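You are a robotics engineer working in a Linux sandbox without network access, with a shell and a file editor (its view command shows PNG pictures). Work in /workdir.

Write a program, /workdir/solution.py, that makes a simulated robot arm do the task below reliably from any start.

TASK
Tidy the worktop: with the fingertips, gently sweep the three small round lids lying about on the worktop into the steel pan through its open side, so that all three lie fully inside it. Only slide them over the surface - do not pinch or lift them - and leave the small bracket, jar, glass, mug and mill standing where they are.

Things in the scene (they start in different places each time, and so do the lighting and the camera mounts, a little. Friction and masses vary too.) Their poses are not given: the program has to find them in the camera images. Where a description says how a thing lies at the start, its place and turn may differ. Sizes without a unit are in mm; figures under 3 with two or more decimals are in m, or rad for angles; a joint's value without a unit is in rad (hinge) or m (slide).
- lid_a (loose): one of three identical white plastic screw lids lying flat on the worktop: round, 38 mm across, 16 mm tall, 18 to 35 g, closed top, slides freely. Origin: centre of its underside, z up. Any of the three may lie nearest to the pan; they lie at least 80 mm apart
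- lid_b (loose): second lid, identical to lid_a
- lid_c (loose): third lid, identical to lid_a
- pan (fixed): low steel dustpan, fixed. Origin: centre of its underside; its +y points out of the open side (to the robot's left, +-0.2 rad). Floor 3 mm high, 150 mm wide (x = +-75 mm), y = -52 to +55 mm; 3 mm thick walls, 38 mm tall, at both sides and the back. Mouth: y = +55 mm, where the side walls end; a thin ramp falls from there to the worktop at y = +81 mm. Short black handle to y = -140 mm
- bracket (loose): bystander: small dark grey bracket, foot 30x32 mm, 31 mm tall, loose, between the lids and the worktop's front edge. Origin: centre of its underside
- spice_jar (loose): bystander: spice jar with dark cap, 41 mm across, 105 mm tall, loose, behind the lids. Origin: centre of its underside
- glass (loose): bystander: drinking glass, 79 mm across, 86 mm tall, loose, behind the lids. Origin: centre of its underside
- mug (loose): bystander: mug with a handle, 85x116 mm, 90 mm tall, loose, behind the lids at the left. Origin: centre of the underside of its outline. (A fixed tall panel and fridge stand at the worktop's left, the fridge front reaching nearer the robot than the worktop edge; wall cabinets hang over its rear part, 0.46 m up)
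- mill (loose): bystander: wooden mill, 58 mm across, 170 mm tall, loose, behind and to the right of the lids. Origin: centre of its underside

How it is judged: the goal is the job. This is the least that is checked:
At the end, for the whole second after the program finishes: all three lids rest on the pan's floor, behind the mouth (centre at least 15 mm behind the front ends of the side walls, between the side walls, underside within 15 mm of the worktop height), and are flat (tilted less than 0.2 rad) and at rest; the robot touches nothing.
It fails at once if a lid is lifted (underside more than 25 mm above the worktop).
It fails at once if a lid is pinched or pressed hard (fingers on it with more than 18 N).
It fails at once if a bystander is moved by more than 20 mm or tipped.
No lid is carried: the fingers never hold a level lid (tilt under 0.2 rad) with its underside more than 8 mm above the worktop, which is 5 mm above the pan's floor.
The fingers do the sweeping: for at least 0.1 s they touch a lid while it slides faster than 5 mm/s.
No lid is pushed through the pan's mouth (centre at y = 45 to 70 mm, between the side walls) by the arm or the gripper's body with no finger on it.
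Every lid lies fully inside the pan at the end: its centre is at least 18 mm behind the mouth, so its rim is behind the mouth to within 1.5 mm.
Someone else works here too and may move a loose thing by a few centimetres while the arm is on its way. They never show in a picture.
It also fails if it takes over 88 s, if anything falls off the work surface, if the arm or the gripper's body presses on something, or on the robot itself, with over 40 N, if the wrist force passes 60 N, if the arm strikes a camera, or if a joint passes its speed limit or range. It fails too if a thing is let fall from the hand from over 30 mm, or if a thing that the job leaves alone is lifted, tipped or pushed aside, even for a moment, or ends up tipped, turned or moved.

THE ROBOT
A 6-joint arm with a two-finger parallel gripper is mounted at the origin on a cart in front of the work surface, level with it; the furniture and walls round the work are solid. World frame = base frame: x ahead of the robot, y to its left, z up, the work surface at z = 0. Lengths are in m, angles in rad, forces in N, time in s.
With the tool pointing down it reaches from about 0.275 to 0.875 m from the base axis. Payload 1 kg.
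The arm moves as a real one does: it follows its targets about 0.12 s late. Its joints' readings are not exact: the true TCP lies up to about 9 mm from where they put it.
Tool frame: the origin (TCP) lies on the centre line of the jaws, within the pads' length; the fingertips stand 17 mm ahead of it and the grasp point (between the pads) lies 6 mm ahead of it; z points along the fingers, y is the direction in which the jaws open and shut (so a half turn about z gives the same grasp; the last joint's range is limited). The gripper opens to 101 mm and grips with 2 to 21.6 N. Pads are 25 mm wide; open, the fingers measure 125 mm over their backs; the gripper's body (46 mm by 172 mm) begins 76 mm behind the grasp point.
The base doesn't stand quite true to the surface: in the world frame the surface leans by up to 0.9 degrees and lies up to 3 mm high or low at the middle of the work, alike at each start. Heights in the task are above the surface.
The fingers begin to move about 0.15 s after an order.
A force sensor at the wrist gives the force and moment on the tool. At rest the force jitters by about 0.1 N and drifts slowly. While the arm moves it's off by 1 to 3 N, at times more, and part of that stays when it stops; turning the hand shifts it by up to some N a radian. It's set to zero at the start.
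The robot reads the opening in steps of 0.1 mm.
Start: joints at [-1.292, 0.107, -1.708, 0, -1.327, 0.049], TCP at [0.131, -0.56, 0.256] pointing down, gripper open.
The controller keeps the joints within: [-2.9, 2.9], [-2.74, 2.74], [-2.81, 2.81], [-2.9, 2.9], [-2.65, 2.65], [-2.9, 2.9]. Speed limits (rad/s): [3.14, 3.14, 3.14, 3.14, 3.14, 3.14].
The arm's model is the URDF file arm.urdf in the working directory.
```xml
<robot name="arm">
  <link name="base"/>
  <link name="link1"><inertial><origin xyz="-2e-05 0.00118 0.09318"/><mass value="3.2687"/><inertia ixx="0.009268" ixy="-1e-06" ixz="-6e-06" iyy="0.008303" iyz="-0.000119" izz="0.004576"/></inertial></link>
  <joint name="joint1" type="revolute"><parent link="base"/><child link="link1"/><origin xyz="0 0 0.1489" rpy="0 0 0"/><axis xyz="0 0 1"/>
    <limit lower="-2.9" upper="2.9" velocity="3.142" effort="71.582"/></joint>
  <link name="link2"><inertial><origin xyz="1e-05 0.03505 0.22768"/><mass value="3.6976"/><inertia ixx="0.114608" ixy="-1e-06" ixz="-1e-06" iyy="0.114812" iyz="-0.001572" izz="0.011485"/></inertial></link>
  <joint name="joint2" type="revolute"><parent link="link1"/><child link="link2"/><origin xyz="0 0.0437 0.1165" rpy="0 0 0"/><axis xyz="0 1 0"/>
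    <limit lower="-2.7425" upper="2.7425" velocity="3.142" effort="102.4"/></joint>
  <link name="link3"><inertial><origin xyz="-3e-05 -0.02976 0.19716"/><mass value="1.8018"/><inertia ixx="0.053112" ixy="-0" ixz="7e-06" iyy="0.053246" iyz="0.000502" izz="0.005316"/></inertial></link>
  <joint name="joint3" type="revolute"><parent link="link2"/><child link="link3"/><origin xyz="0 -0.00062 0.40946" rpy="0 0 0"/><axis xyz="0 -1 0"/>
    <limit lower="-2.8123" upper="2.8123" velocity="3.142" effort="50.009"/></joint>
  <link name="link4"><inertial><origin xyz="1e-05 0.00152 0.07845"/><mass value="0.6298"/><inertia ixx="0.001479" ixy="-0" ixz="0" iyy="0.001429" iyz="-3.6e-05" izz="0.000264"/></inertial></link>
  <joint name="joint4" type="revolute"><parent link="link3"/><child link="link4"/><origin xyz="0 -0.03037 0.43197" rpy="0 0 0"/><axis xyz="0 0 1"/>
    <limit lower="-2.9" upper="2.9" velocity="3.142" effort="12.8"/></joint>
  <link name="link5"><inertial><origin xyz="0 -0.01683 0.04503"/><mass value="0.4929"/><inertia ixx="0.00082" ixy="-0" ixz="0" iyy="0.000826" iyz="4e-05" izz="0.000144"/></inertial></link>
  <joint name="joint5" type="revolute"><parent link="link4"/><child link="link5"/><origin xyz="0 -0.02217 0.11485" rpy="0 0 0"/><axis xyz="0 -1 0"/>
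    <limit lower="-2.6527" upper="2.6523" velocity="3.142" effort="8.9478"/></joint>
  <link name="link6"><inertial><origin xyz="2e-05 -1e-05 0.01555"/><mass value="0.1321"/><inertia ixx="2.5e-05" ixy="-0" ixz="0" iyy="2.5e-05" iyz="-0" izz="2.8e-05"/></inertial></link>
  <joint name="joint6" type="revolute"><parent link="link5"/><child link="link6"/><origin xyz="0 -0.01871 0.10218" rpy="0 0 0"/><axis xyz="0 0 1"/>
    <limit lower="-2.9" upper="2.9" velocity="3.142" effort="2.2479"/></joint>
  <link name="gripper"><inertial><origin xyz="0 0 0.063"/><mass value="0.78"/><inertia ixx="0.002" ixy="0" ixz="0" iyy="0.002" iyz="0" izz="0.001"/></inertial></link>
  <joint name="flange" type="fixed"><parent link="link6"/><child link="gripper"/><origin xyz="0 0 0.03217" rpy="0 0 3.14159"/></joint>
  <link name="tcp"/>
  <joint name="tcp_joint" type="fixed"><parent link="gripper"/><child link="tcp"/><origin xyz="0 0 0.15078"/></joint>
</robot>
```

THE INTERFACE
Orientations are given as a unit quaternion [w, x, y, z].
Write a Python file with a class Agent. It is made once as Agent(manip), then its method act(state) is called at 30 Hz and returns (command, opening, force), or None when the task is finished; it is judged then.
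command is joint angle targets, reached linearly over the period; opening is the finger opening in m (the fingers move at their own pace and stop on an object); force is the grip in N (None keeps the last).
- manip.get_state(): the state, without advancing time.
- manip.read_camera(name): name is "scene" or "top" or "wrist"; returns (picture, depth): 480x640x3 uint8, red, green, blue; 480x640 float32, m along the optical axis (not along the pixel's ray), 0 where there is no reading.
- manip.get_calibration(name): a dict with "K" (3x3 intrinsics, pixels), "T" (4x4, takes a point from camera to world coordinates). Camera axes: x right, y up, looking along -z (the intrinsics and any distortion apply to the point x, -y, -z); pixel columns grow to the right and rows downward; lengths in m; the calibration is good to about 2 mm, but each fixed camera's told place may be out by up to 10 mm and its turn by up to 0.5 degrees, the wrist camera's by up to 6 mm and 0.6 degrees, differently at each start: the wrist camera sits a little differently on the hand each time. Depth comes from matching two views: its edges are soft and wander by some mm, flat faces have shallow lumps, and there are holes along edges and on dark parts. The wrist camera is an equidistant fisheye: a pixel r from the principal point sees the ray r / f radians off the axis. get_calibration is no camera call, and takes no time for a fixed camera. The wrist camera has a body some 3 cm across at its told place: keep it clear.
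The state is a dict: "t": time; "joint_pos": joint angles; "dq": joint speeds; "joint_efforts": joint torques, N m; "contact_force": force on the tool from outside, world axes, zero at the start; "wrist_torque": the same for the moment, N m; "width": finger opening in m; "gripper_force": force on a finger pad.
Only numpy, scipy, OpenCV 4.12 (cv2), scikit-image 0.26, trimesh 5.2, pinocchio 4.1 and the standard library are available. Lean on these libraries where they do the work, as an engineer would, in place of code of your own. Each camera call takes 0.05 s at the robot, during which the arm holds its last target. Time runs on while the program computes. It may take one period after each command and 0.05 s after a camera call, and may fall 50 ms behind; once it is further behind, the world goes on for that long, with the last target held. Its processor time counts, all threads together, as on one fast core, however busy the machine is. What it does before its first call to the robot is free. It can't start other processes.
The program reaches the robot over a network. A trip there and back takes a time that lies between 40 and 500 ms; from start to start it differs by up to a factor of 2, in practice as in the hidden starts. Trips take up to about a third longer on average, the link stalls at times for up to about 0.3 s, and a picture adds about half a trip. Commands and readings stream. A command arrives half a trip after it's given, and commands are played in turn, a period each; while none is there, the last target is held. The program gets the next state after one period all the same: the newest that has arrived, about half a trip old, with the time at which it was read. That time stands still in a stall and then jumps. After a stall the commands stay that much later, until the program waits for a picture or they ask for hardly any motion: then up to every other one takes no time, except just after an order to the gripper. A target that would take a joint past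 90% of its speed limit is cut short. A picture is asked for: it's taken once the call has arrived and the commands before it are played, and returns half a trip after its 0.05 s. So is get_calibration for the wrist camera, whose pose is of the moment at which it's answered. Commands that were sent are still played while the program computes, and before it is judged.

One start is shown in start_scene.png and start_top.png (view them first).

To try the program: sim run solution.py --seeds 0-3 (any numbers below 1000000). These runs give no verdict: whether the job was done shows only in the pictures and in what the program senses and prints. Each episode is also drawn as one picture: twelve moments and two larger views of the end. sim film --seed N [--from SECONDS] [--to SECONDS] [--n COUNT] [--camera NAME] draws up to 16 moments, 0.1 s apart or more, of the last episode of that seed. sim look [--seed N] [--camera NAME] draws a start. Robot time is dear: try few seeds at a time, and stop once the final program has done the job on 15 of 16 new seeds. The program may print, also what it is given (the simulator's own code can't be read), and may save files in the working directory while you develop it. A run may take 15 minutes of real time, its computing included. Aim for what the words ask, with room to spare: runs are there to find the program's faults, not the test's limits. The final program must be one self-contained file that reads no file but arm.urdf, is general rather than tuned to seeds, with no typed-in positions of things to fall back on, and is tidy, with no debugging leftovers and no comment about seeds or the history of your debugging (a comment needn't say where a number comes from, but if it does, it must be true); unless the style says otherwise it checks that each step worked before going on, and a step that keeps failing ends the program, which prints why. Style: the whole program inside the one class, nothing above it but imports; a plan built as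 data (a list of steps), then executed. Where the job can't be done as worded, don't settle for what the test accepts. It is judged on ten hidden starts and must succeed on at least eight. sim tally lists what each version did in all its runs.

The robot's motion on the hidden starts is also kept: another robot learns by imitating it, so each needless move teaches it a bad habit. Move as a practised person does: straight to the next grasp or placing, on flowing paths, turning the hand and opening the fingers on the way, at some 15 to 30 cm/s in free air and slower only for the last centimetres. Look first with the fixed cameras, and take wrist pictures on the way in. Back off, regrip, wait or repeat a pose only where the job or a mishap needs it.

View /workdir/start_scene.png

View /workdir/start_top.png

```bash
cd /workdir; ls -la; sim --help; sim run --help; sim film --help; sim look --help; nproc; cat arm.urdf | head -5
```

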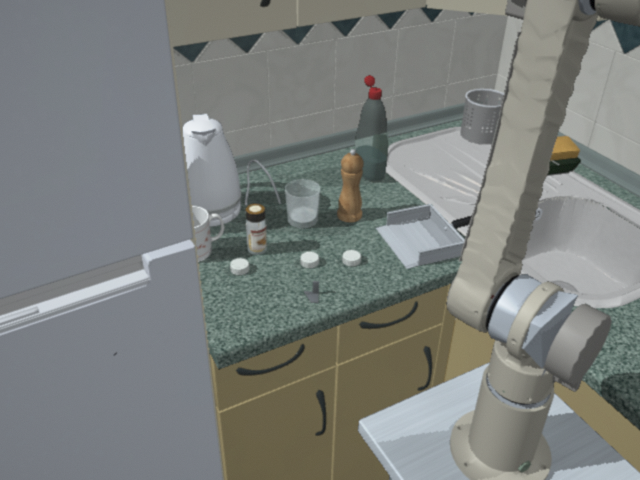

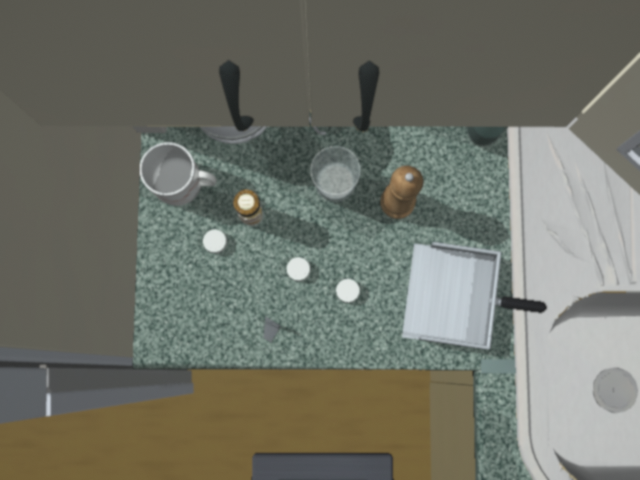

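```text
total 712
drwxr-xr-x  3 agent agent   4096 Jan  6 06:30 .
drwxr-xr-x 23 root  root    4096 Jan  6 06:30 ..
-rw-r--r--  1 agent agent   3043 Jan  1  1970 arm.urdf
drwxr-xr-x  2 agent agent   4096 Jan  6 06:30 pics
-rw-r--r--  1 agent agent 390819 Jan  1  1970 start_scene.png
-rw-r--r--  1 agent agent 316330 Jan  1  1970 start_top.png
usage: sim [-h] {run,look,film,tally} ...

positional arguments:
  {run,look,film,tally}

options:
  -h, --help            show this help message and exit
usage: sim run [-h] [--seeds SEEDS] [--film] program

positional arguments:
  program

options:
  -h, --help     show this help message and exit
  --seeds SEEDS
  --film
usage: sim film [-h] [--seed SEED] [--from START] [--to STOP] [--n N]
                [--camera CAMERA]

options:
  -h, --help       show this help message and exit
  --seed SEED
  --from START
  --to STOP
  --n N
  --camera CAMERA
usage: sim look [-h] [--seed SEED] [--camera CAMERA]

options:
  -h, --help       show this help message and exit
  --seed SEED
  --camera CAMERA
4
<robot name="arm">
  <link name="base"/>
  <link name="link1"><inertial><origin xyz="-2e-05 0.00118 0.09318"/><mass value="3.2687"/><inertia ixx="0.009268" ixy="-1e-06" ixz="-6e-06" iyy="0.008303" iyz="-0.000119" izz="0.004576"/></inertial></link>
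  <joint name="joint1" type="revolute"><parent link="base"/><child link="link1"/><origin xyz="0 0 0.1489" rpy="0 0 0"/><axis xyz="0 0 1"/>
    <limit lower="-2.9" upper="2.9" velocity="3.142" effort="71.582"/></joint>
```

```bash
cd /workdir; mkdir -p dev; cat > dev/cap.py <<'E'
import numpy as np, pickle, time, os
class Agent:
    def __init__(s, m):
        s.m=m
    def act(s, st):
        d={'st':st}
        for n in ['top','scene','wrist']:
            t=s.m.get_state()['t']
            d[n]=s.m.read_camera(n); d[n+'c']=s.m.get_calibration(n)
            print(n,t,s.m.get_state()['t'])
        print(st, {k:d[k] for k in d if k.endswith('c')})
        i=0
        while os.path.exists(f'/workdir/dev/cap{i}.pkl'): i+=1
        pickle.dump(d,open(f'/workdir/dev/cap{i}.pkl','wb'))
        return None
E
sim run dev/cap.py --seeds 0-5 | cut -c1-400 | head -120; ls dev pics
```

```text
seed 0: ran (2.03 s)
  peaks (forces smoothed over 0.04 s; joint_speed as a share of its limit): {'wrist_N': 0.47, 'joint_speed': 0.01}
  printed:
    top 0.0 0.15
    scene 0.15 0.3667
    wrist 0.3667 0.675
    {'t': 0.0, 'joint_pos': array([-1.29216367,  0.11642888, -1.72189672,  0.00252479, -1.32654066,
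            0.04897937]), 'dq': array([ 0.00160617,  0.01365608, -0.02104809,  0.00396581, -0.00530357,
            0.0002458 ]), 'joint_efforts': array([ 1.42336531e-01, -1.65300382e+01,  1.35231036e+01, -5.71074442e-01,
           -1.17906866e-01,  1.08636210e-03]), 'contact_force': array([0., 0., 0.]), 'wrist_torque': array([-5.88790292e-05, -8.28446752e-04,  5.01136056e-04]), 'gripper_force': 0.0, 'width': 0.10069700000000001} {'topc': {'K': array([[811.74646678,   0.        , 324.75077695],
           [  0.        , 811.74646678, 248.03747241],
           [  0.        ,   0.        ,   1.        ]]), 'T': array([[-1.72577880e-04,  9.91895099e-01, -1.27059370e-01,
             4.08720422e-01],
           [-9.99957702e-01,  9.97248271e-04,  9.14325527e-03,
             2.36188522e-02],
           [ 9.19585983e-03,  1.27055573e-01,  9.91852972e-01,
             1.34063185e+00],
           [ 0.00000000e+00,  0.00000000e+00,  0.00000000e+00,
             1.00000000e+00]])}, 'scenec': {'K': array([[645.94224506,   0.        , 317.67768168],
           [  0.        , 645.94224506, 234.37179144],
           [  0.        ,   0.        ,   1.        ]]), 'T': array([[-0.50353179,  0.50300537, -0.70245379, -0.4091607 ],
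           [-0.86383327, -0.30792096,  0.39871891,  0.51522171],
           [-0.0157425 ,  0.8075706 ,  0.58956077,  0.82490871],
           [ 0.        ,  0.        ,  0.        ,  1.        ]])}, 'wristc': {'K': array([[398.71230636,   0.        , 319.81165721],
           [  0.        , 398.71230636, 236.35307994],
           [  0.        ,   0.        ,   1.        ]]), 'T': array([[-0.97401629,  0.2157054 ,  0.06901778,  0.16485568],
           [-0.22647522, -0.92617231, -0.3015192 , -0.62696996],
           [-0.00111696, -0.30931543,  0.95095884,  0.37068752],
           [ 0.        ,  0.        ,  0.        ,  1.        ]])}}
seed 1: ran (1.83 s)
  peaks (forces smoothed over 0.04 s; joint_speed as a share of its limit): {'wrist_N': 0.47, 'joint_speed': 0.01}
  printed:
    top 0.0 0.1167
    scene 0.1167 0.2667
    wrist 0.2667 0.5
    {'t': 0.0, 'joint_pos': array([-1.29215233,  0.11643927, -1.72191254,  0.0025135 , -1.32653746,
            0.04900938]), 'dq': array([ 0.00018783,  0.01465591, -0.02074558,  0.00473407, -0.00135678,
            0.00203542]), 'joint_efforts': array([ 1.43113080e-01, -1.65347339e+01,  1.35248760e+01, -5.70542639e-01,
           -1.13949745e-01,  2.98869489e-03]), 'contact_force': array([0., 0., 0.]), 'wrist_torque': array([0.00960217, 0.00640108, 0.0036182 ]), 'gripper_force': 0.0, 'width': 0.10069700000000001} {'topc': {'K': array([[811.74646678,   0.        , 324.75077695],
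           [  0.        , 811.74646678, 248.03747241],
           [  0.        ,   0.        ,   1.        ]]), 'T': array([[-0.01903062,  0.99450203, -0.10297355,  0.40350671],
           [-0.99977354, -0.01794752,  0.0114346 ,  0.01438095],
           [ 0.00952362,  0.10316784,  0.99461837,  1.33307061],
           [ 0.        ,  0.        ,  0.        ,  1.        ]])}, 'scenec': {'K': array([[645.94224506,   0.        , 317.67768168],
           [  0.        , 645.94224506, 234.37179144],
           [  0.        ,   0.        ,   1.        ]]), 'T': array([[-0.46960063,  0.51691382, -0.71573413, -0.39126637],
           [-0.88287578, -0.27277109,  0.38226468,  0.53476527],
           [ 0.00236632,  0.81141607,  0.58446417,  0.82349924],
           [ 0.        ,  0.        ,  0.        ,  1.        ]])}, 'wristc': {'K': array([[398.71230636,   0.        , 319.81165721],
           [  0.        , 398.71230636, 236.35307994],
           [  0.        ,   0.        ,   1.        ]]), 'T': array([[-0.97403355,  0.2155571 ,  0.06923713,  0.16480241],
           [-0.22640069, -0.92577443, -0.30279439, -0.62679592],
           [-0.00117152, -0.31060723,  0.95053763,  0.36993567],
           [ 0.        ,  0.        ,  0.        ,  1.        ]])}}
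seed 2: ran (1.99 s)
  peaks (forces smoothed over 0.04 s; joint_speed as a share of its limit): {'wrist_N': 0.47, 'joint_speed': 0.01}
  printed:
    top 0.0 0.2167
    scene 0.2167 0.375
    wrist 0.375 0.65
    {'t': 0.0, 'joint_pos': array([-1.29213706,  0.11643966, -1.72190524,  0.00252373, -1.3265498 ,
            0.04901848]), 'dq': array([-6.79427675e-05,  1.33753517e-02, -1.76898440e-02,  5.55944600e-03,
           -2.35059827e-03, -1.26233433e-03]), 'joint_efforts': array([ 1.42349395e-01, -1.65378905e+01,  1.35229637e+01, -5.71145830e-01,
           -1.17581934e-01, -2.92553677e-03]), 'contact_force': array([0., 0., 0.]), 'wrist_torque': array([-0.0001474 ,  0.00139499,  0.00105195]), 'gripper_force': 0.0, 'width': 0.10069700000000001} {'topc': {'K': array([[811.74646678,   0.        , 324.75077695],
           [  0.        , 811.74646678, 248.03747241],
           [  0.        ,   0.        ,   1.        ]]), 'T': array([[-2.98756733e-02,  9.91667797e-01, -1.25309313e-01,
             3.93473197e-01],
           [-9.99553622e-01, -2.96449919e-02,  3.70565878e-03,
             5.19469405e-03],
           [-4.00110983e-05,  1.25364087e-01,  9.92110802e-01,
             1.36653562e+00],
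           [ 0.00000000e+00,  0.00000000e+00,  0.00000000e+00,
             1.00000000e+00]])}, 'scenec': {'K': array([[645.94224506,   0.        , 317.67768168],
           [  0.        , 645.94224506, 234.37179144],
           [  0.        ,   0.        ,   1.        ]]), 'T': array([[-0.47662975,  0.52109815, -0.70801186, -0.41508137],
           [-0.87907629, -0.27610845,  0.38857303,  0.5181795 ],
           [ 0.00699663,  0.80760191,  0.58968653,  0.82954628],
           [ 0.        ,  0.        ,  0.        ,  1.        ]])}, 'wristc': {'K': array([[398.71230636,   0.        , 319.81165721],
           [  0.        , 398.71230636, 236.35307994],
           [  0.        ,   0.        ,   1.        ]]), 'T': array([[-0.97401456,  0.21572072,  0.0689942 ,  0.16486603],
           [-0.22648267, -0.92621645, -0.30137797, -0.62698375],
           [-0.00110991, -0.30917253,  0.95100532,  0.37077826],
           [ 0.        ,  0.        ,  0.        ,  1.        ]])}}
seed 3: ran (2.06 s)
  peaks (forces smoothed over 0.04 s; joint_speed as a share of its limit): {'wrist_N': 0.47, 'joint_speed': 0.01}
  printed:
    top 0.0 0.1583
    scene 0.1583 0.3667
    wrist 0.3667 0.7083
    {'t': 0.0, 'joint_pos': array([-1.29214806,  0.11643762, -1.72191657,  0.00252244, -1.32652219,
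            0.0490034 ]), 'dq': array([-0.00040572,  0.01531914, -0.01876967,  0.00596773, -0.00399856,
           -0.00078068]), 'joint_efforts': array([ 1.39352232e-01, -1.65431938e+01,  1.35221570e+01, -5.67128320e-01,
           -1.15892106e-01, -8.59566999e-04]), 'contact_force': array([0., 0., 0.]), 'wrist_torque': array([-0.00755925,  0.00118399,  0.00576261]), 'gripper_force': 0.0, 'width': 0.10069700000000001} {'topc': {'K': array([[811.74646678,   0.        , 324.75077695],
           [  0.        , 811.74646678, 248.03747241],
           [  0.        ,   0.        ,   1.        ]]), 'T': array([[-0.01227157,  0.99382606, -0.11026859,  0.40822448],
           [-0.99990833, -0.01156539,  0.00704153,  0.0049727 ],
           [ 0.00572275,  0.11034489,  0.99387688,  1.36052708],
           [ 0.        ,  0.        ,  0.        ,  1.        ]])}, 'scenec': {'K': array([[645.94224506,   0.        , 317.67768168],
           [  0.        , 645.94224506, 234.37179144],
           [  0.        ,   0.        ,   1.        ]]), 'T': array([[-0.45482783,  0.53155717, -0.71454784, -0.40420167],
           [-0.89006739, -0.24411298,  0.38495311,  0.53079267],
           [ 0.03019418,  0.81108312,  0.58415108,  0.83394394],
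           [ 0.        ,  0.        ,  0.        ,  1.        ]])}, 'wristc': {'K': array([[398.71230636,   0.        , 319.81165721],
           [  0.        , 398.71230636, 236.35307994],
           [  0.        ,   0.        ,   1.        ]]), 'T': array([[-0.97402005,  0.21565128,  0.06913373,  0.16484681],
           [-0.22645872, -0.92591869, -0.30230949, -0.62685196],
           [-0.00118121, -0.31011144,  0.95069948,  0.37023029],
           [ 0.        ,  0.        ,  0.        ,  1.        ]])}}
seed 4: ran (2.11 s)
  peaks (forces smoothed over 0.04 s; joint_speed as a share of its limit): {'wrist_N': 0.47, 'joint_speed': 0.01}
  printed:
    top 0.0 0.1833
    scene 0.1833 0.3917
    wrist 0.3917 0.725
    {'t': 0.0, 'joint_pos': array([-1.29214965,  0.11643975, -1.72190844,  0.00253154, -1.32653509,
            0.04900263]), 'dq': array([ 0.00035637,  0.01478004, -0.01957752,  0.00390391, -0.00454003,
            0.00073369]), 'joint_efforts': array([ 1.41724885e-01, -1.65406690e+01,  1.35221409e+01, -5.69725749e-01,
           -1.20784451e-01, -2.30562778e-03]), 'contact_force': array([0., 0., 0.]), 'wrist_torque': array([ 0.00134095, -0.00250803,  0.01173634]), 'gripper_force': 0.0, 'width': 0.10069700000000001} {'topc': {'K': array([[811.74646678,   0.        , 324.75077695],
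           [  0.        , 811.74646678, 248.03747241],
           [  0.        ,   0.        ,   1.        ]]), 'T': array([[-0.03530746,  0.99101485, -0.12900756,  0.40648808],
dev:
cap.py
cap0.pkl
cap1.pkl
cap2.pkl
cap3.pkl
cap4.pkl
cap5.pkl

pics:
```

```bash
cd /workdir; cat > dev/v.py <<'E'
import pickle,numpy as np,cv2
import matplotlib
E
cat > dev/v.py <<'E'
import pickle,numpy as np,cv2
def cloud(dep,c):
    K,T=c['K'],c['T'];v,u=np.mgrid[:480,:640]
    p=np.stack([(u-K[0,2])/K[0,0]*dep,-(v-K[1,2])/K[1,1]*dep,-dep],-1)
    return p@T[:3,:3].T+T[:3,3]
rows=[];r2=[]
for i in range(6):
    d=pickle.load(open(f'dev/cap{i}.pkl','rb'))
    im,dep=d['top'];P=cloud(dep,d['topc'])
    h=cv2.applyColorMap(np.clip((P[...,2]+.01)/.06*255,0,255).astype('u1'),cv2.COLORMAP_JET);h[dep==0]=0
    rows.append(np.hstack([im[110:400,110:570,::-1],h[110:400,110:570]]))
    r2.append(d['scene'][0][...,::-1])
cv2.imwrite('dev/a.png',np.hstack([np.vstack(rows[:3]),np.vstack(rows[3:])]))
cv2.imwrite('dev/b.png',np.vstack([np.hstack(r2[:2]),np.hstack([r2[2],d['wrist'][0][...,::-1]])]))
E
python3 dev/v.py; ls -R pics; ls
```

View /workdir/dev/a.png

View /workdir/dev/b.png

```text
pics:
arm.urdf
dev
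pics
start_scene.png
start_top.png
```

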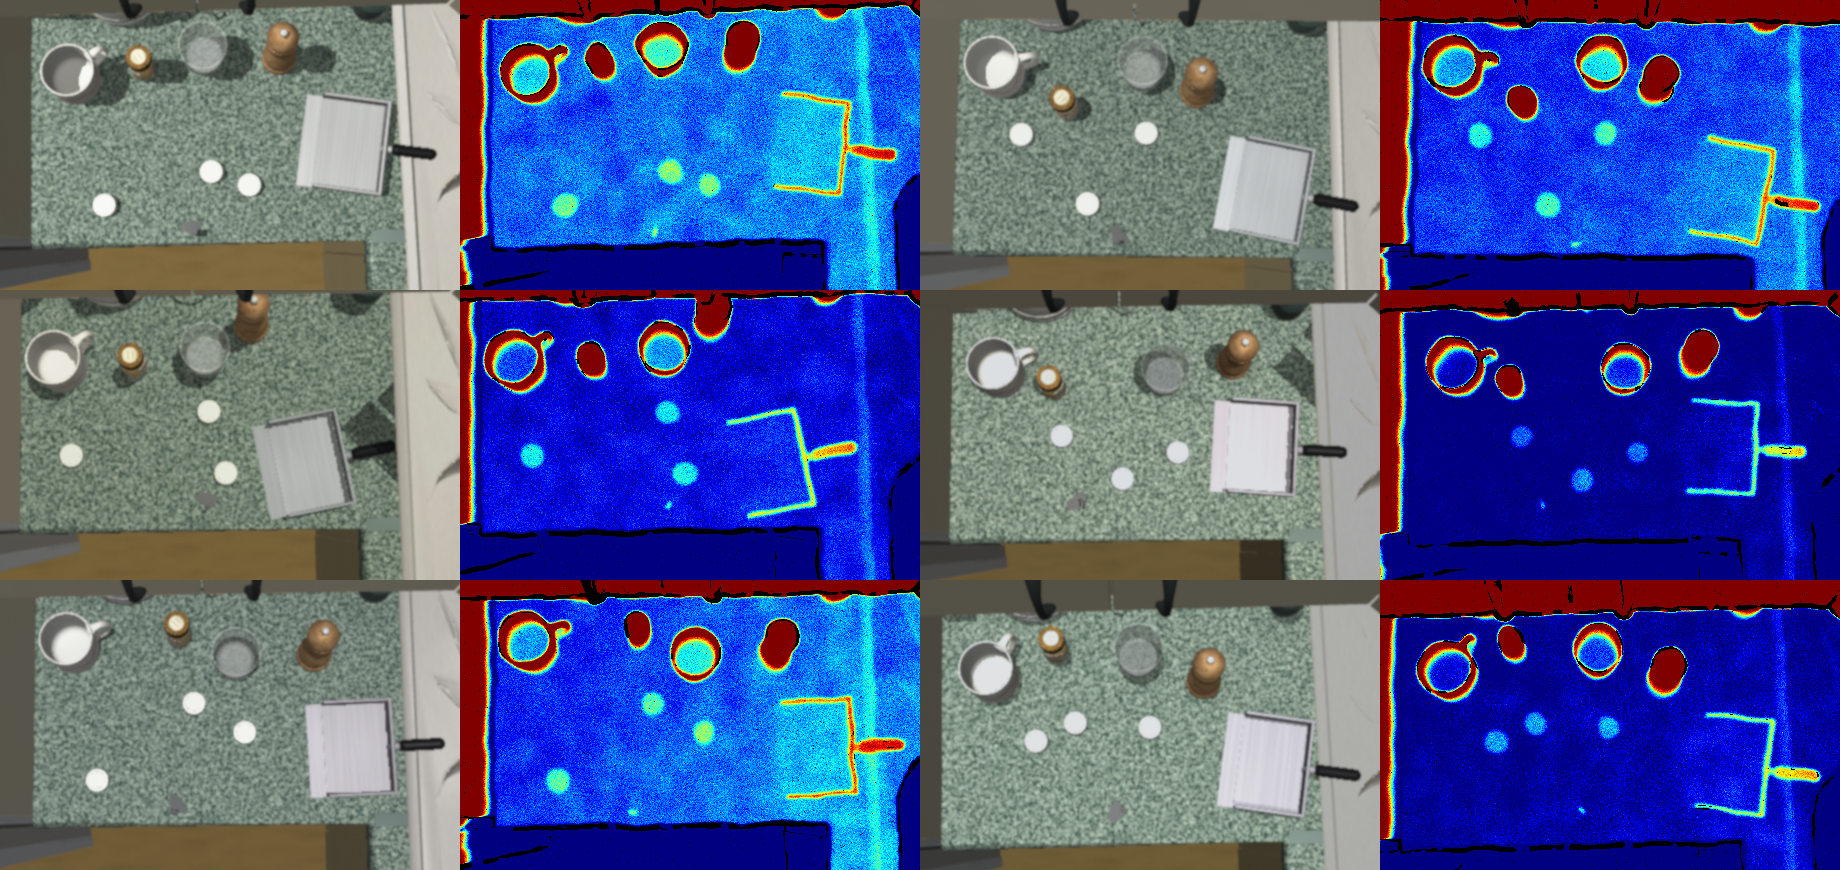

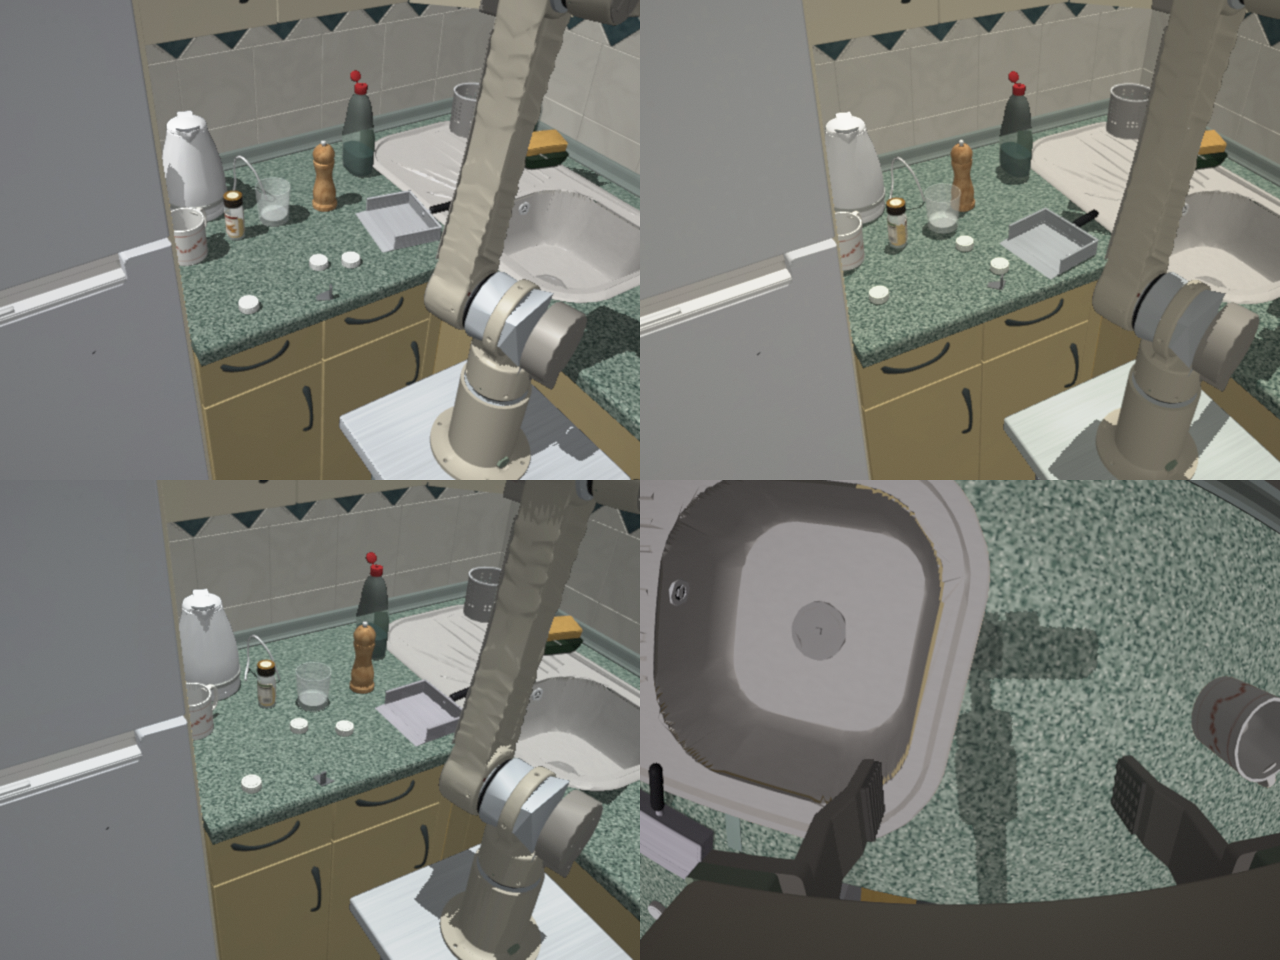

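```bash
cd /workdir; cat > dev/v2.py <<'E'
import pickle,numpy as np,cv2
def cloud(dep,c,fish=False):
    K,T=c['K'],c['T'];v,u=np.mgrid[:480,:640]
    x,y=(u-K[0,2])/K[0,0],(v-K[1,2])/K[1,1]
    if fish:
        r=np.hypot(x,y)+1e-9; s=np.tan(r)/r; x,y=x*s,y*s
    p=np.stack([x*dep,-y*dep,-dep],-1)
    return p@T[:3,:3].T+T[:3,3]
if __name__=='__main__':
  ims=[]
  for i in range(4):
    d=pickle.load(open(f'dev/cap{i}.pkl','rb'))
    P=np.vstack([cloud(d[n][1],d[n+'c'],n=='wrist')[d[n][1]>0] for n in ['top','scene','wrist']])
    P=P[(P[:,2]<0.44)]
    H=np.full((500,750),-1.)
    r=((0.95-P[:,0])/.002).astype(int);c=((0.6-P[:,1])/.002).astype(int)
    k=(r>=0)&(r<500)&(c>=0)&(c<750)
    np.maximum.at(H,(r[k],c[k]),P[k,2])
    h=cv2.applyColorMap(np.clip((H+.03)/.33*255,0,255).astype('u1'),cv2.COLORMAP_TURBO);h[H<-.9]=0
    for x in np.arange(0,1,.1):
        y=int((.95-x)/.002);cv2.line(h,(0,y),(750,y),(128,128,128));cv2.putText(h,f'{x:.1f}',(0,y),0,.4,(255,255,255))
    for x in np.arange(-.9,.6,.1):
        y=int((.6-x)/.002);cv2.line(h,(y,0),(y,500),(128,128,128));cv2.putText(h,f'{x:.1f}',(y,495),0,.4,(255,255,255))
    ims.append(h)
  cv2.imwrite('dev/a.png',np.vstack([np.hstack(ims[:2]),np.hstack(ims[2:])]))
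  import pinocchio as pin
  m=pin.buildModelFromUrdf('arm.urdf');dd=m.createData()
  pin.framesForwardKinematics(m,dd,d['st']['joint_pos']);T=dd.oMf[m.getFrameId('tcp')].homogeneous
  np.set_printoptions(precision=4,suppress=True)
  print(T);print(np.linalg.inv(T)@d['wristc']['T'])
  for i in range(6):
    d=pickle.load(open(f'dev/cap{i}.pkl','rb'));print(np.linalg.inv(T)@d['wristc']['T'])
    P=cloud(d['wrist'][1],d['wristc'],True); Q=(P-T[:3,3])@T[:3,:3]
    k=(d['wrist'][1]>0)&(d['wrist'][1]<.2);print(d['wrist'][1][k].min() if k.any() else None,k.sum())
  dep=d['wrist'][1]
  h=cv2.applyColorMap(np.clip(dep/.5*255,0,255).astype('u1'),cv2.COLORMAP_TURBO);h[dep==0]=0
  cv2.imwrite('dev/b.png',np.hstack([h,np.clip(d['wrist'][0][...,::-1]*2.,0,255).astype('u1')]))
E
python3 dev/v2.py
```

View /workdir/dev/a.png

View /workdir/dev/b.png

```text
[[ 0.227  -0.9739 -0.004   0.1299]
 [-0.9736 -0.227   0.023  -0.5539]
 [-0.0234 -0.0013 -0.9997  0.2424]
 [ 0.      0.      0.      1.    ]]
[[-0.0005  0.9579  0.287   0.0761]
 [ 1.      0.0006  0.     -0.0176]
 [-0.0002  0.287  -0.9579 -0.1301]
 [ 0.      0.      0.      1.    ]]
[[-0.0005  0.958   0.2869  0.0761]
 [ 1.      0.0006 -0.     -0.0176]
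 [-0.0002  0.2869 -0.958  -0.1302]
 [ 0.      0.      0.      1.    ]]
0.050014198 42993
[[-0.0006  0.9575  0.2883  0.0759]
 [ 1.      0.0006  0.0001 -0.0176]
 [-0.0001  0.2883 -0.9575 -0.1293]
 [ 0.      0.      0.      1.    ]]
0.050008163 46226
[[-0.0006  0.9577  0.2878  0.076 ]
 [ 1.      0.0006  0.0001 -0.0177]
 [-0.0001  0.2878 -0.9577 -0.1296]
 [ 0.      0.      0.      1.    ]]
0.050000135 47723
[[-0.0005  0.9579  0.287   0.0761]
 [ 1.      0.0006  0.     -0.0176]
 [-0.0002  0.287  -0.9579 -0.1301]
 [ 0.      0.      0.      1.    ]]
0.05001649 41107
[[-0.0006  0.9575  0.2884  0.0759]
 [ 1.      0.0006  0.0001 -0.0177]
 [-0.0001  0.2884 -0.9575 -0.1293]
 [ 0.      0.      0.      1.    ]]
0.050000295 62414
[[-0.0006  0.9576  0.2881  0.0759]
 [ 1.      0.0006  0.0001 -0.0177]
 [-0.0001  0.2881 -0.9576 -0.1294]
 [ 0.      0.      0.      1.    ]]
0.050000332 60927
```

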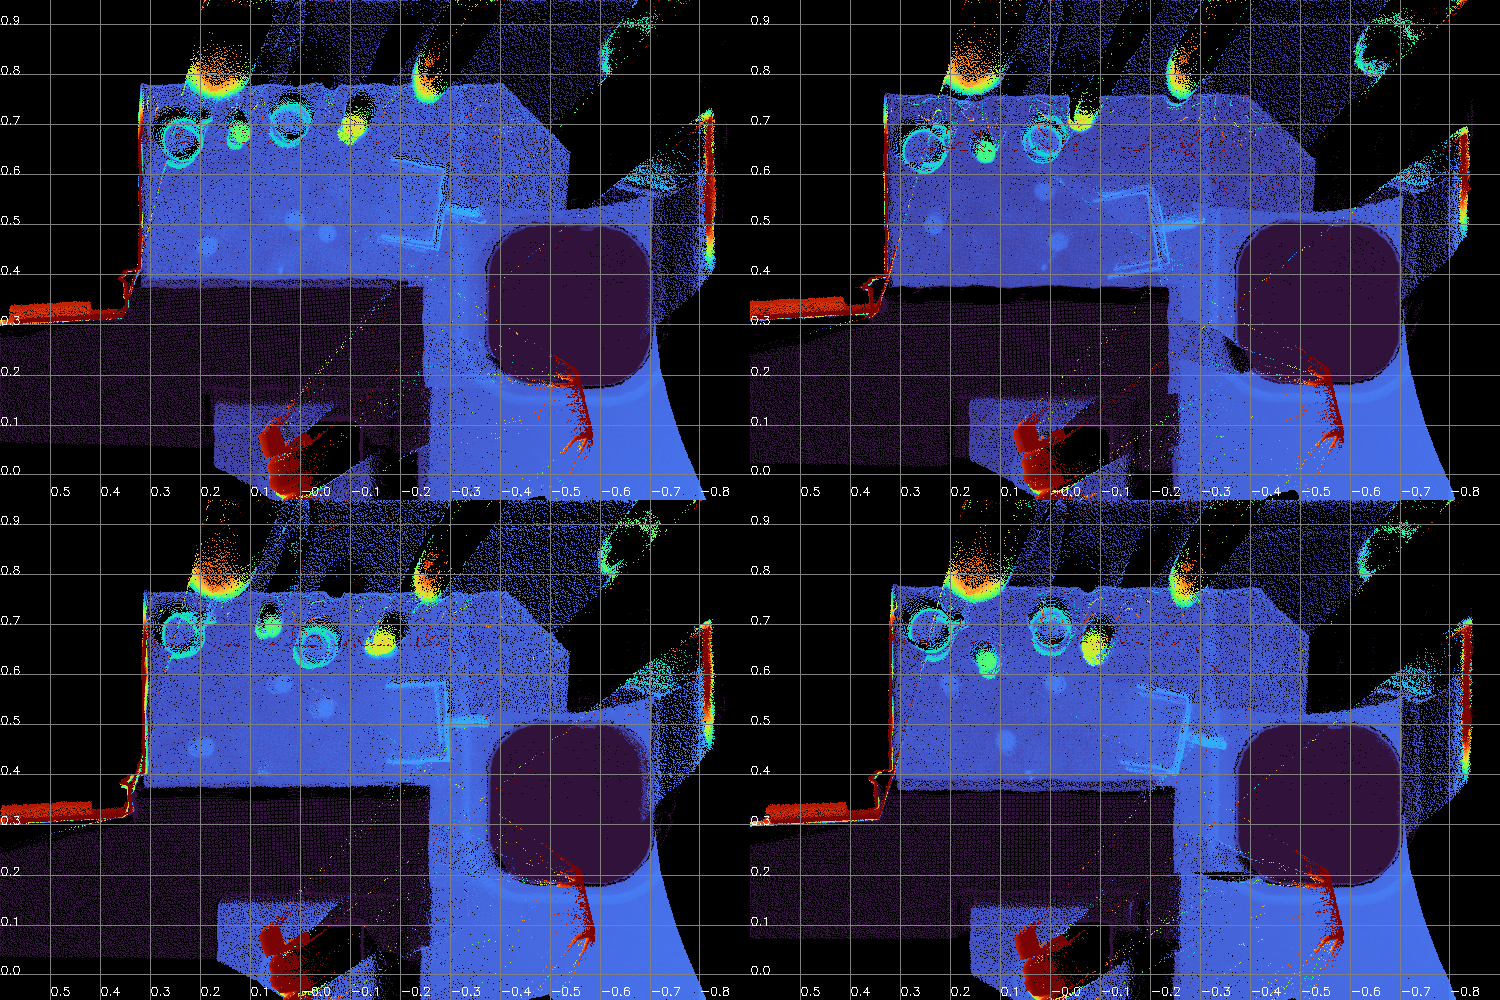

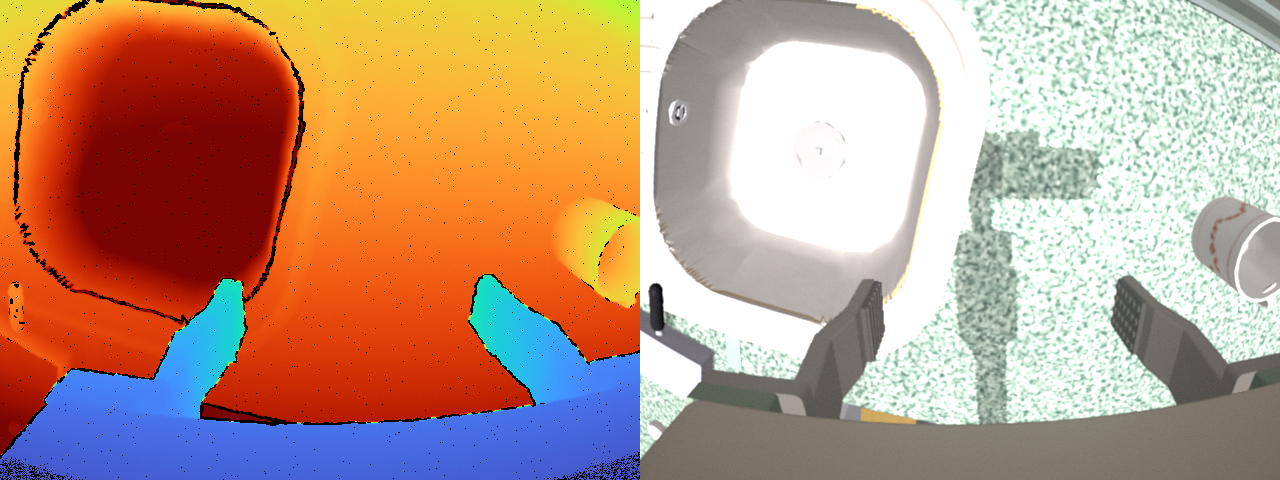

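```bash
cd /workdir; cat > dev/mv.py <<'E'
import numpy as np, pickle, os, pinocchio as pin
from scipy.spatial.transform import Rotation as Ro
class Agent:
    def __init__(s, m):
        s.m=m; s.M=pin.buildModelFromUrdf('arm.urdf'); s.D=s.M.createData(); s.f=s.M.getFrameId('tcp'); s.g=None; s.log=[]; s.pics=[]
    def ik(s,p,yaw,q):
        R=np.array([[np.cos(yaw),np.sin(yaw),0],[np.sin(yaw),-np.cos(yaw),0],[0,0,-1]])
        for _ in range(20):
            pin.framesForwardKinematics(s.M,s.D,q);T=s.D.oMf[s.f]
            e=np.r_[p-T.translation,pin.log3(R@T.rotation.T)]
            J=pin.computeFrameJacobian(s.M,s.D,q,s.f,pin.LOCAL_WORLD_ALIGNED)
            q=q+np.linalg.solve(J,e)
        return q
    def run(s):
        q=s.st['joint_pos'].copy();p=np.array([.13,-.554,.2424]);y=-1.34
        s.pics.append((s.st,s.m.read_camera('top'),s.m.get_calibration('top')))
        for P,T in [([.48,-.14,.13],2.5),([.48,.1,.06],1.5),([.48,-.14,.08],1.5)]:
            n=int(T*30)
            for i in range(1,n+1):
                u=i/n;u=u**3*(10-15*u+6*u*u)
                q=s.ik(p+(np.array(P)-p)*u,y+(-np.pi/2-y)*u,q); yield q
            p=np.array(P);y=-np.pi/2
            for i in range(30): yield q
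            s.pics.append((s.st,s.m.read_camera('wrist'),s.m.get_calibration('wrist'),s.m.read_camera('top'),s.m.read_camera('scene')))
        i=0
        while os.path.exists(f'/workdir/dev/mv{i}.pkl'): i+=1
        pickle.dump((s.log,s.pics),open(f'/workdir/dev/mv{i}.pkl','wb'))
    def act(s, st):
        s.st=st
        if s.g is None: s.g=s.run()
        q=next(s.g,None)
        if q is None: return None
        s.log.append((st,q))
        return q,0.024,5
E
sim run dev/mv.py --seeds 0; cat > dev/v3.py <<'E'
import pickle,numpy as np,cv2,pinocchio as pin
from v2 import cloud
np.set_printoptions(precision=4,suppress=True,linewidth=200)
m=pin.buildModelFromUrdf('arm.urdf');dd=m.createData()
def fk(q):
    pin.framesForwardKinematics(m,dd,q);return dd.oMf[m.getFrameId('tcp')].homogeneous.copy()
if __name__=='__main__':
  log,pics=pickle.load(open('dev/mv0.pkl','rb'))
  for st,q in log[::6]:
    print(round(st['t'],2),(st['joint_pos']-q),(fk(st['joint_pos'])-fk(q))[:3,3]*1000,st['contact_force'],st['width'])
  for p in pics: print(p[0]['joint_efforts'],pin.computeGeneralizedGravity(m,dd,p[0]['joint_pos']),p[0]['joint_pos'])
  cv2.imwrite('dev/b.png',np.vstack([np.hstack([p[1][0],p[3][0],p[4][0]]) for p in pics[1:]])[...,::-1])
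E
python3 dev/v3.py
```

View /workdir/dev/b.png

```text
seed 0: ran (12.2 s)
  peaks (forces smoothed over 0.04 s; joint_speed as a share of its limit): {'wrist_N': 1.79, 'joint_speed': 0.33}
seed 0 drawn, picture: /workdir/pics/film_7_0.png
1 run
0.0 [-0.0014  0.0157  0.0171  0.0025 -0.0246 -0.0003] [-0.122   0.0806 -0.0125] [0. 0. 0.] 0.10069700000000001
0.36 [-0.007   0.0179  0.0175  0.0016 -0.0133 -0.0074] [-2.5263 -3.9826 -0.9594] [ 0.1554 -1.794   1.1701] 0.10069700000000001
0.56 [-0.0315  0.0312  0.0286  0.0006 -0.0108 -0.0392] [-14.5102 -12.3743  -2.4901] [-0.837   0.7992 -0.7516] 0.085244
0.72 [-0.0797  0.0613  0.083   0.0001 -0.0226 -0.1002] [-33.059  -38.662    9.8313] [-0.7063 -0.4633 -0.0471] 0.062822
0.96 [-0.1299  0.0807  0.1127 -0.     -0.0312 -0.1617] [-49.5167 -58.7302  16.257 ] [-0.9743 -0.8173 -0.1846] 0.028684
1.15 [-0.1935  0.0868  0.1274  0.     -0.0391 -0.2372] [-67.0023 -79.7014  22.4124] [ 0.2516 -0.2231 -0.1622] 0.024038
1.35 [-0.2462  0.0613  0.1088  0.0001 -0.0449 -0.2974] [-77.6332 -92.6584  26.498 ] [-0.5276  0.627  -1.4569] 0.024038
1.56 [-0.2644  0.0091  0.0621  0.0002 -0.0495 -0.3169] [-78.5064 -93.9885  27.3044] [-0.641   0.4537  0.099 ] 0.024038
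1.76 [-0.2486 -0.0435  0.0118  0.0004 -0.0512 -0.2987] [-73.4444 -88.0607  25.9043] [ 0.1184  0.506  -1.0177] 0.024038
1.97 [-0.1928 -0.0736 -0.025   0.0005 -0.0432 -0.2345] [-59.2168 -71.2863  22.0058] [ 1.5006 -0.7237 -0.4168] 0.024038
2.16 [-0.1352 -0.0736 -0.0404  0.0006 -0.0314 -0.1673] [-45.3732 -52.2657  15.4671] [ 0.0198  0.3522 -0.832 ] 0.024038
2.37 [-0.0698 -0.0482 -0.0304  0.0006 -0.0163 -0.0889] [-25.2604 -28.2382   8.8597] [ 0.3528  0.3273 -0.6968] 0.024038
2.56 [-0.025  -0.0217 -0.0144  0.0006 -0.0062 -0.034 ] [-10.1118 -10.1274   3.791 ] [0.8095 0.2382 0.0355] 0.024038
2.76 [-0.0032 -0.0042 -0.0028  0.0003 -0.001  -0.0051] [-1.653  -1.159   0.7346] [ 1.0306  0.4096 -0.6441] 0.024038
2.97 [-0.0006 -0.0007 -0.0004 -0.0001 -0.0002 -0.0001] [-0.2599 -0.2755  0.1672] [ 0.6391 -0.1005 -0.0357] 0.024038
3.15 [-0.0006 -0.0003 -0.0001 -0.0001 -0.0001  0.0001] [-0.1466 -0.2946  0.0758] [ 0.8011 -0.1828 -0.5202] 0.024038
3.37 [-0.0002 -0.0001 -0.     -0.0001 -0.      0.0001] [-0.0532 -0.1377  0.0211] [ 0.6325 -0.3339 -0.1416] 0.024038
3.56 [-0.     -0.     -0.     -0.0001 -0.      0.    ] [-0.0172 -0.0422  0.0028] [ 0.6018 -0.1528 -0.1587] 0.024038
4.5 [-0.0028  0.0004  0.0013 -0.0001 -0.0009 -0.0028] [-0.0045 -1.4798  0.4367] [ 0.7461 -0.1067 -0.1664] 0.024038
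4.72 [-0.0351  0.0046  0.0158 -0.0003 -0.0109 -0.0348] [  0.2328 -17.9331   5.3341] [ 0.5107 -0.3992 -0.1965] 0.024038
4.91 [-0.0954  0.0064  0.0367 -0.0006 -0.0288 -0.0942] [  1.0278 -47.8079  14.3679] [ 1.27   -0.9135  0.0417] 0.024038
5.11 [-0.146  -0.008   0.0364 -0.0003 -0.0436 -0.1453] [  0.6413 -70.9649  20.9303] [-0.1337 -0.8117 -0.7918] 0.024038
5.32 [-0.1538 -0.0323  0.0155  0.0001 -0.0457 -0.154 ] [  1.0073 -73.9193  22.6348] [ 1.1357 -0.527  -1.1861] 0.024038
5.52 [-0.1208 -0.042  -0.0045  0.0006 -0.0358 -0.1223] [  0.7787 -58.71    18.2498] [-0.1218 -0.7685  0.8696] 0.024038
5.7 [-0.0685 -0.0306 -0.0105  0.0009 -0.0206 -0.0713] [ -0.5601 -34.0418  10.1811] [0.6    0.0488 0.1437] 0.024038
5.89 [-0.0177 -0.0095 -0.0047  0.0011 -0.0056 -0.0206] [-0.8455 -8.8788  2.5235] [ 0.689  -0.1627  0.1592] 0.024038
6.1 [-0.0007 -0.0006 -0.0006  0.0002 -0.0004 -0.0012] [-0.2722 -0.3925  0.0435] [ 0.7672  0.3073 -0.2283] 0.024038
6.31 [-0.0005 -0.0003 -0.0001 -0.     -0.0001  0.    ] [ 0.0688 -0.2576  0.1415] [ 0.6155 -0.0888 -0.4353] 0.024038
6.51 [-0.0006 -0.0002 -0.     -0.     -0.      0.    ] [ 0.0659 -0.2864  0.0687] [ 0.5954 -0.1797 -0.2893] 0.024038
6.71 [-0.0003 -0.     -0.     -0.     -0.      0.0001] [ 0.0201 -0.1457  0.0092] [ 0.6371 -0.0322 -0.3893] 0.024038
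6.92 [ 0.      0.     -0.     -0.      0.      0.0001] [-0.0063 -0.0021 -0.0131] [ 0.5982 -0.0954 -0.3353] 0.024038
7.83 [ 0.014   0.0041  0.0034 -0.      0.0009  0.014 ] [ 0.0839  7.0875 -0.5327] [ 0.673   0.0122 -0.1514] 0.024038
8.03 [0.0649 0.0175 0.0136 0.0003 0.0049 0.0631] [ 0.7212 32.6335 -2.5548] [ 0.6717  0.151  -0.5543] 0.024038
8.22 [0.1254 0.022  0.0132 0.0004 0.0096 0.1236] [ 0.5668 61.3229 -4.8292] [0.3658 0.8463 0.2239] 0.024038
8.43 [ 0.1634  0.009  -0.0041  0.0002  0.014   0.1622] [ 0.6144 78.6664 -6.1701] [0.5506 0.1607 0.2976] 0.024038
8.63 [ 0.1473 -0.0111 -0.0257 -0.0003  0.0142  0.1476] [-0.1292 71.3836 -6.093 ] [ 1.0035 -1.4665 -1.0867] 0.024038
8.84 [ 0.0923 -0.0181 -0.0282 -0.0007  0.0106  0.0941] [-0.3635 45.8163 -3.7681] [ 0.3975 -0.2639 -0.6875] 0.024038
9.03 [ 0.0353 -0.0099 -0.0148 -0.0009  0.0046  0.0381] [-0.9146 17.8895 -1.7489] [ 0.6965 -1.1676  1.0137] 0.024038
9.21 [ 0.005  -0.0021 -0.0034 -0.0008  0.0009  0.0068] [-0.6456  2.5089 -0.4406] [ 0.3449 -0.9219 -0.5085] 0.024038
9.43 [ 0.0007 -0.0003 -0.0006  0.     -0.0001  0.0001] [-0.2287  0.4299 -0.1405] [ 0.8169 -0.0061 -0.1094] 0.024038
9.63 [ 0.0007 -0.0001 -0.0002 -0.     -0.0001 -0.0001] [-0.0413  0.3531 -0.0387] [ 0.8161  0.0216 -0.2333] 0.024038
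9.83 [ 0.0004 -0.     -0.0001 -0.     -0.0001 -0.    ] [-0.0028  0.1886 -0.0229] [ 0.6803 -0.155  -0.0883] 0.024038
10.03 [ 0.0001  0.     -0.     -0.     -0.0001 -0.    ] [-0.0156  0.059  -0.013 ] [ 0.6895 -0.0463 -0.3976] 0.024038
[  0.1423 -16.53    13.5231  -0.5711  -0.1179   0.0011] [ -0.     -16.377   13.627   -0.5211  -0.0438   0.    ] [-1.2922  0.1164 -1.7219  0.0025 -1.3265  0.049 ]
[  0.8311 -12.3749  13.3028  -0.5041   0.0873   0.0156] [ -0.     -13.509   12.48    -0.4799   0.      -0.    ] [-0.2274  0.0435 -2.0215 -0.0001 -1.0767  1.3434]
[  0.7848 -13.1107  12.2637  -0.5584   0.1003   0.013 ] [ -0.     -14.3124  11.3701  -0.4371  -0.      -0.    ] [ 0.2628  0.1246 -2.0862 -0.     -0.9308  1.8337]
[ -0.6096 -13.2811  12.5436  -0.2802  -0.0528  -0.0114] [ -0.     -14.4317  11.7296  -0.4509  -0.0002  -0.    ] [-0.2274  0.1144 -2.0526 -0.     -0.9746  1.3433]
```

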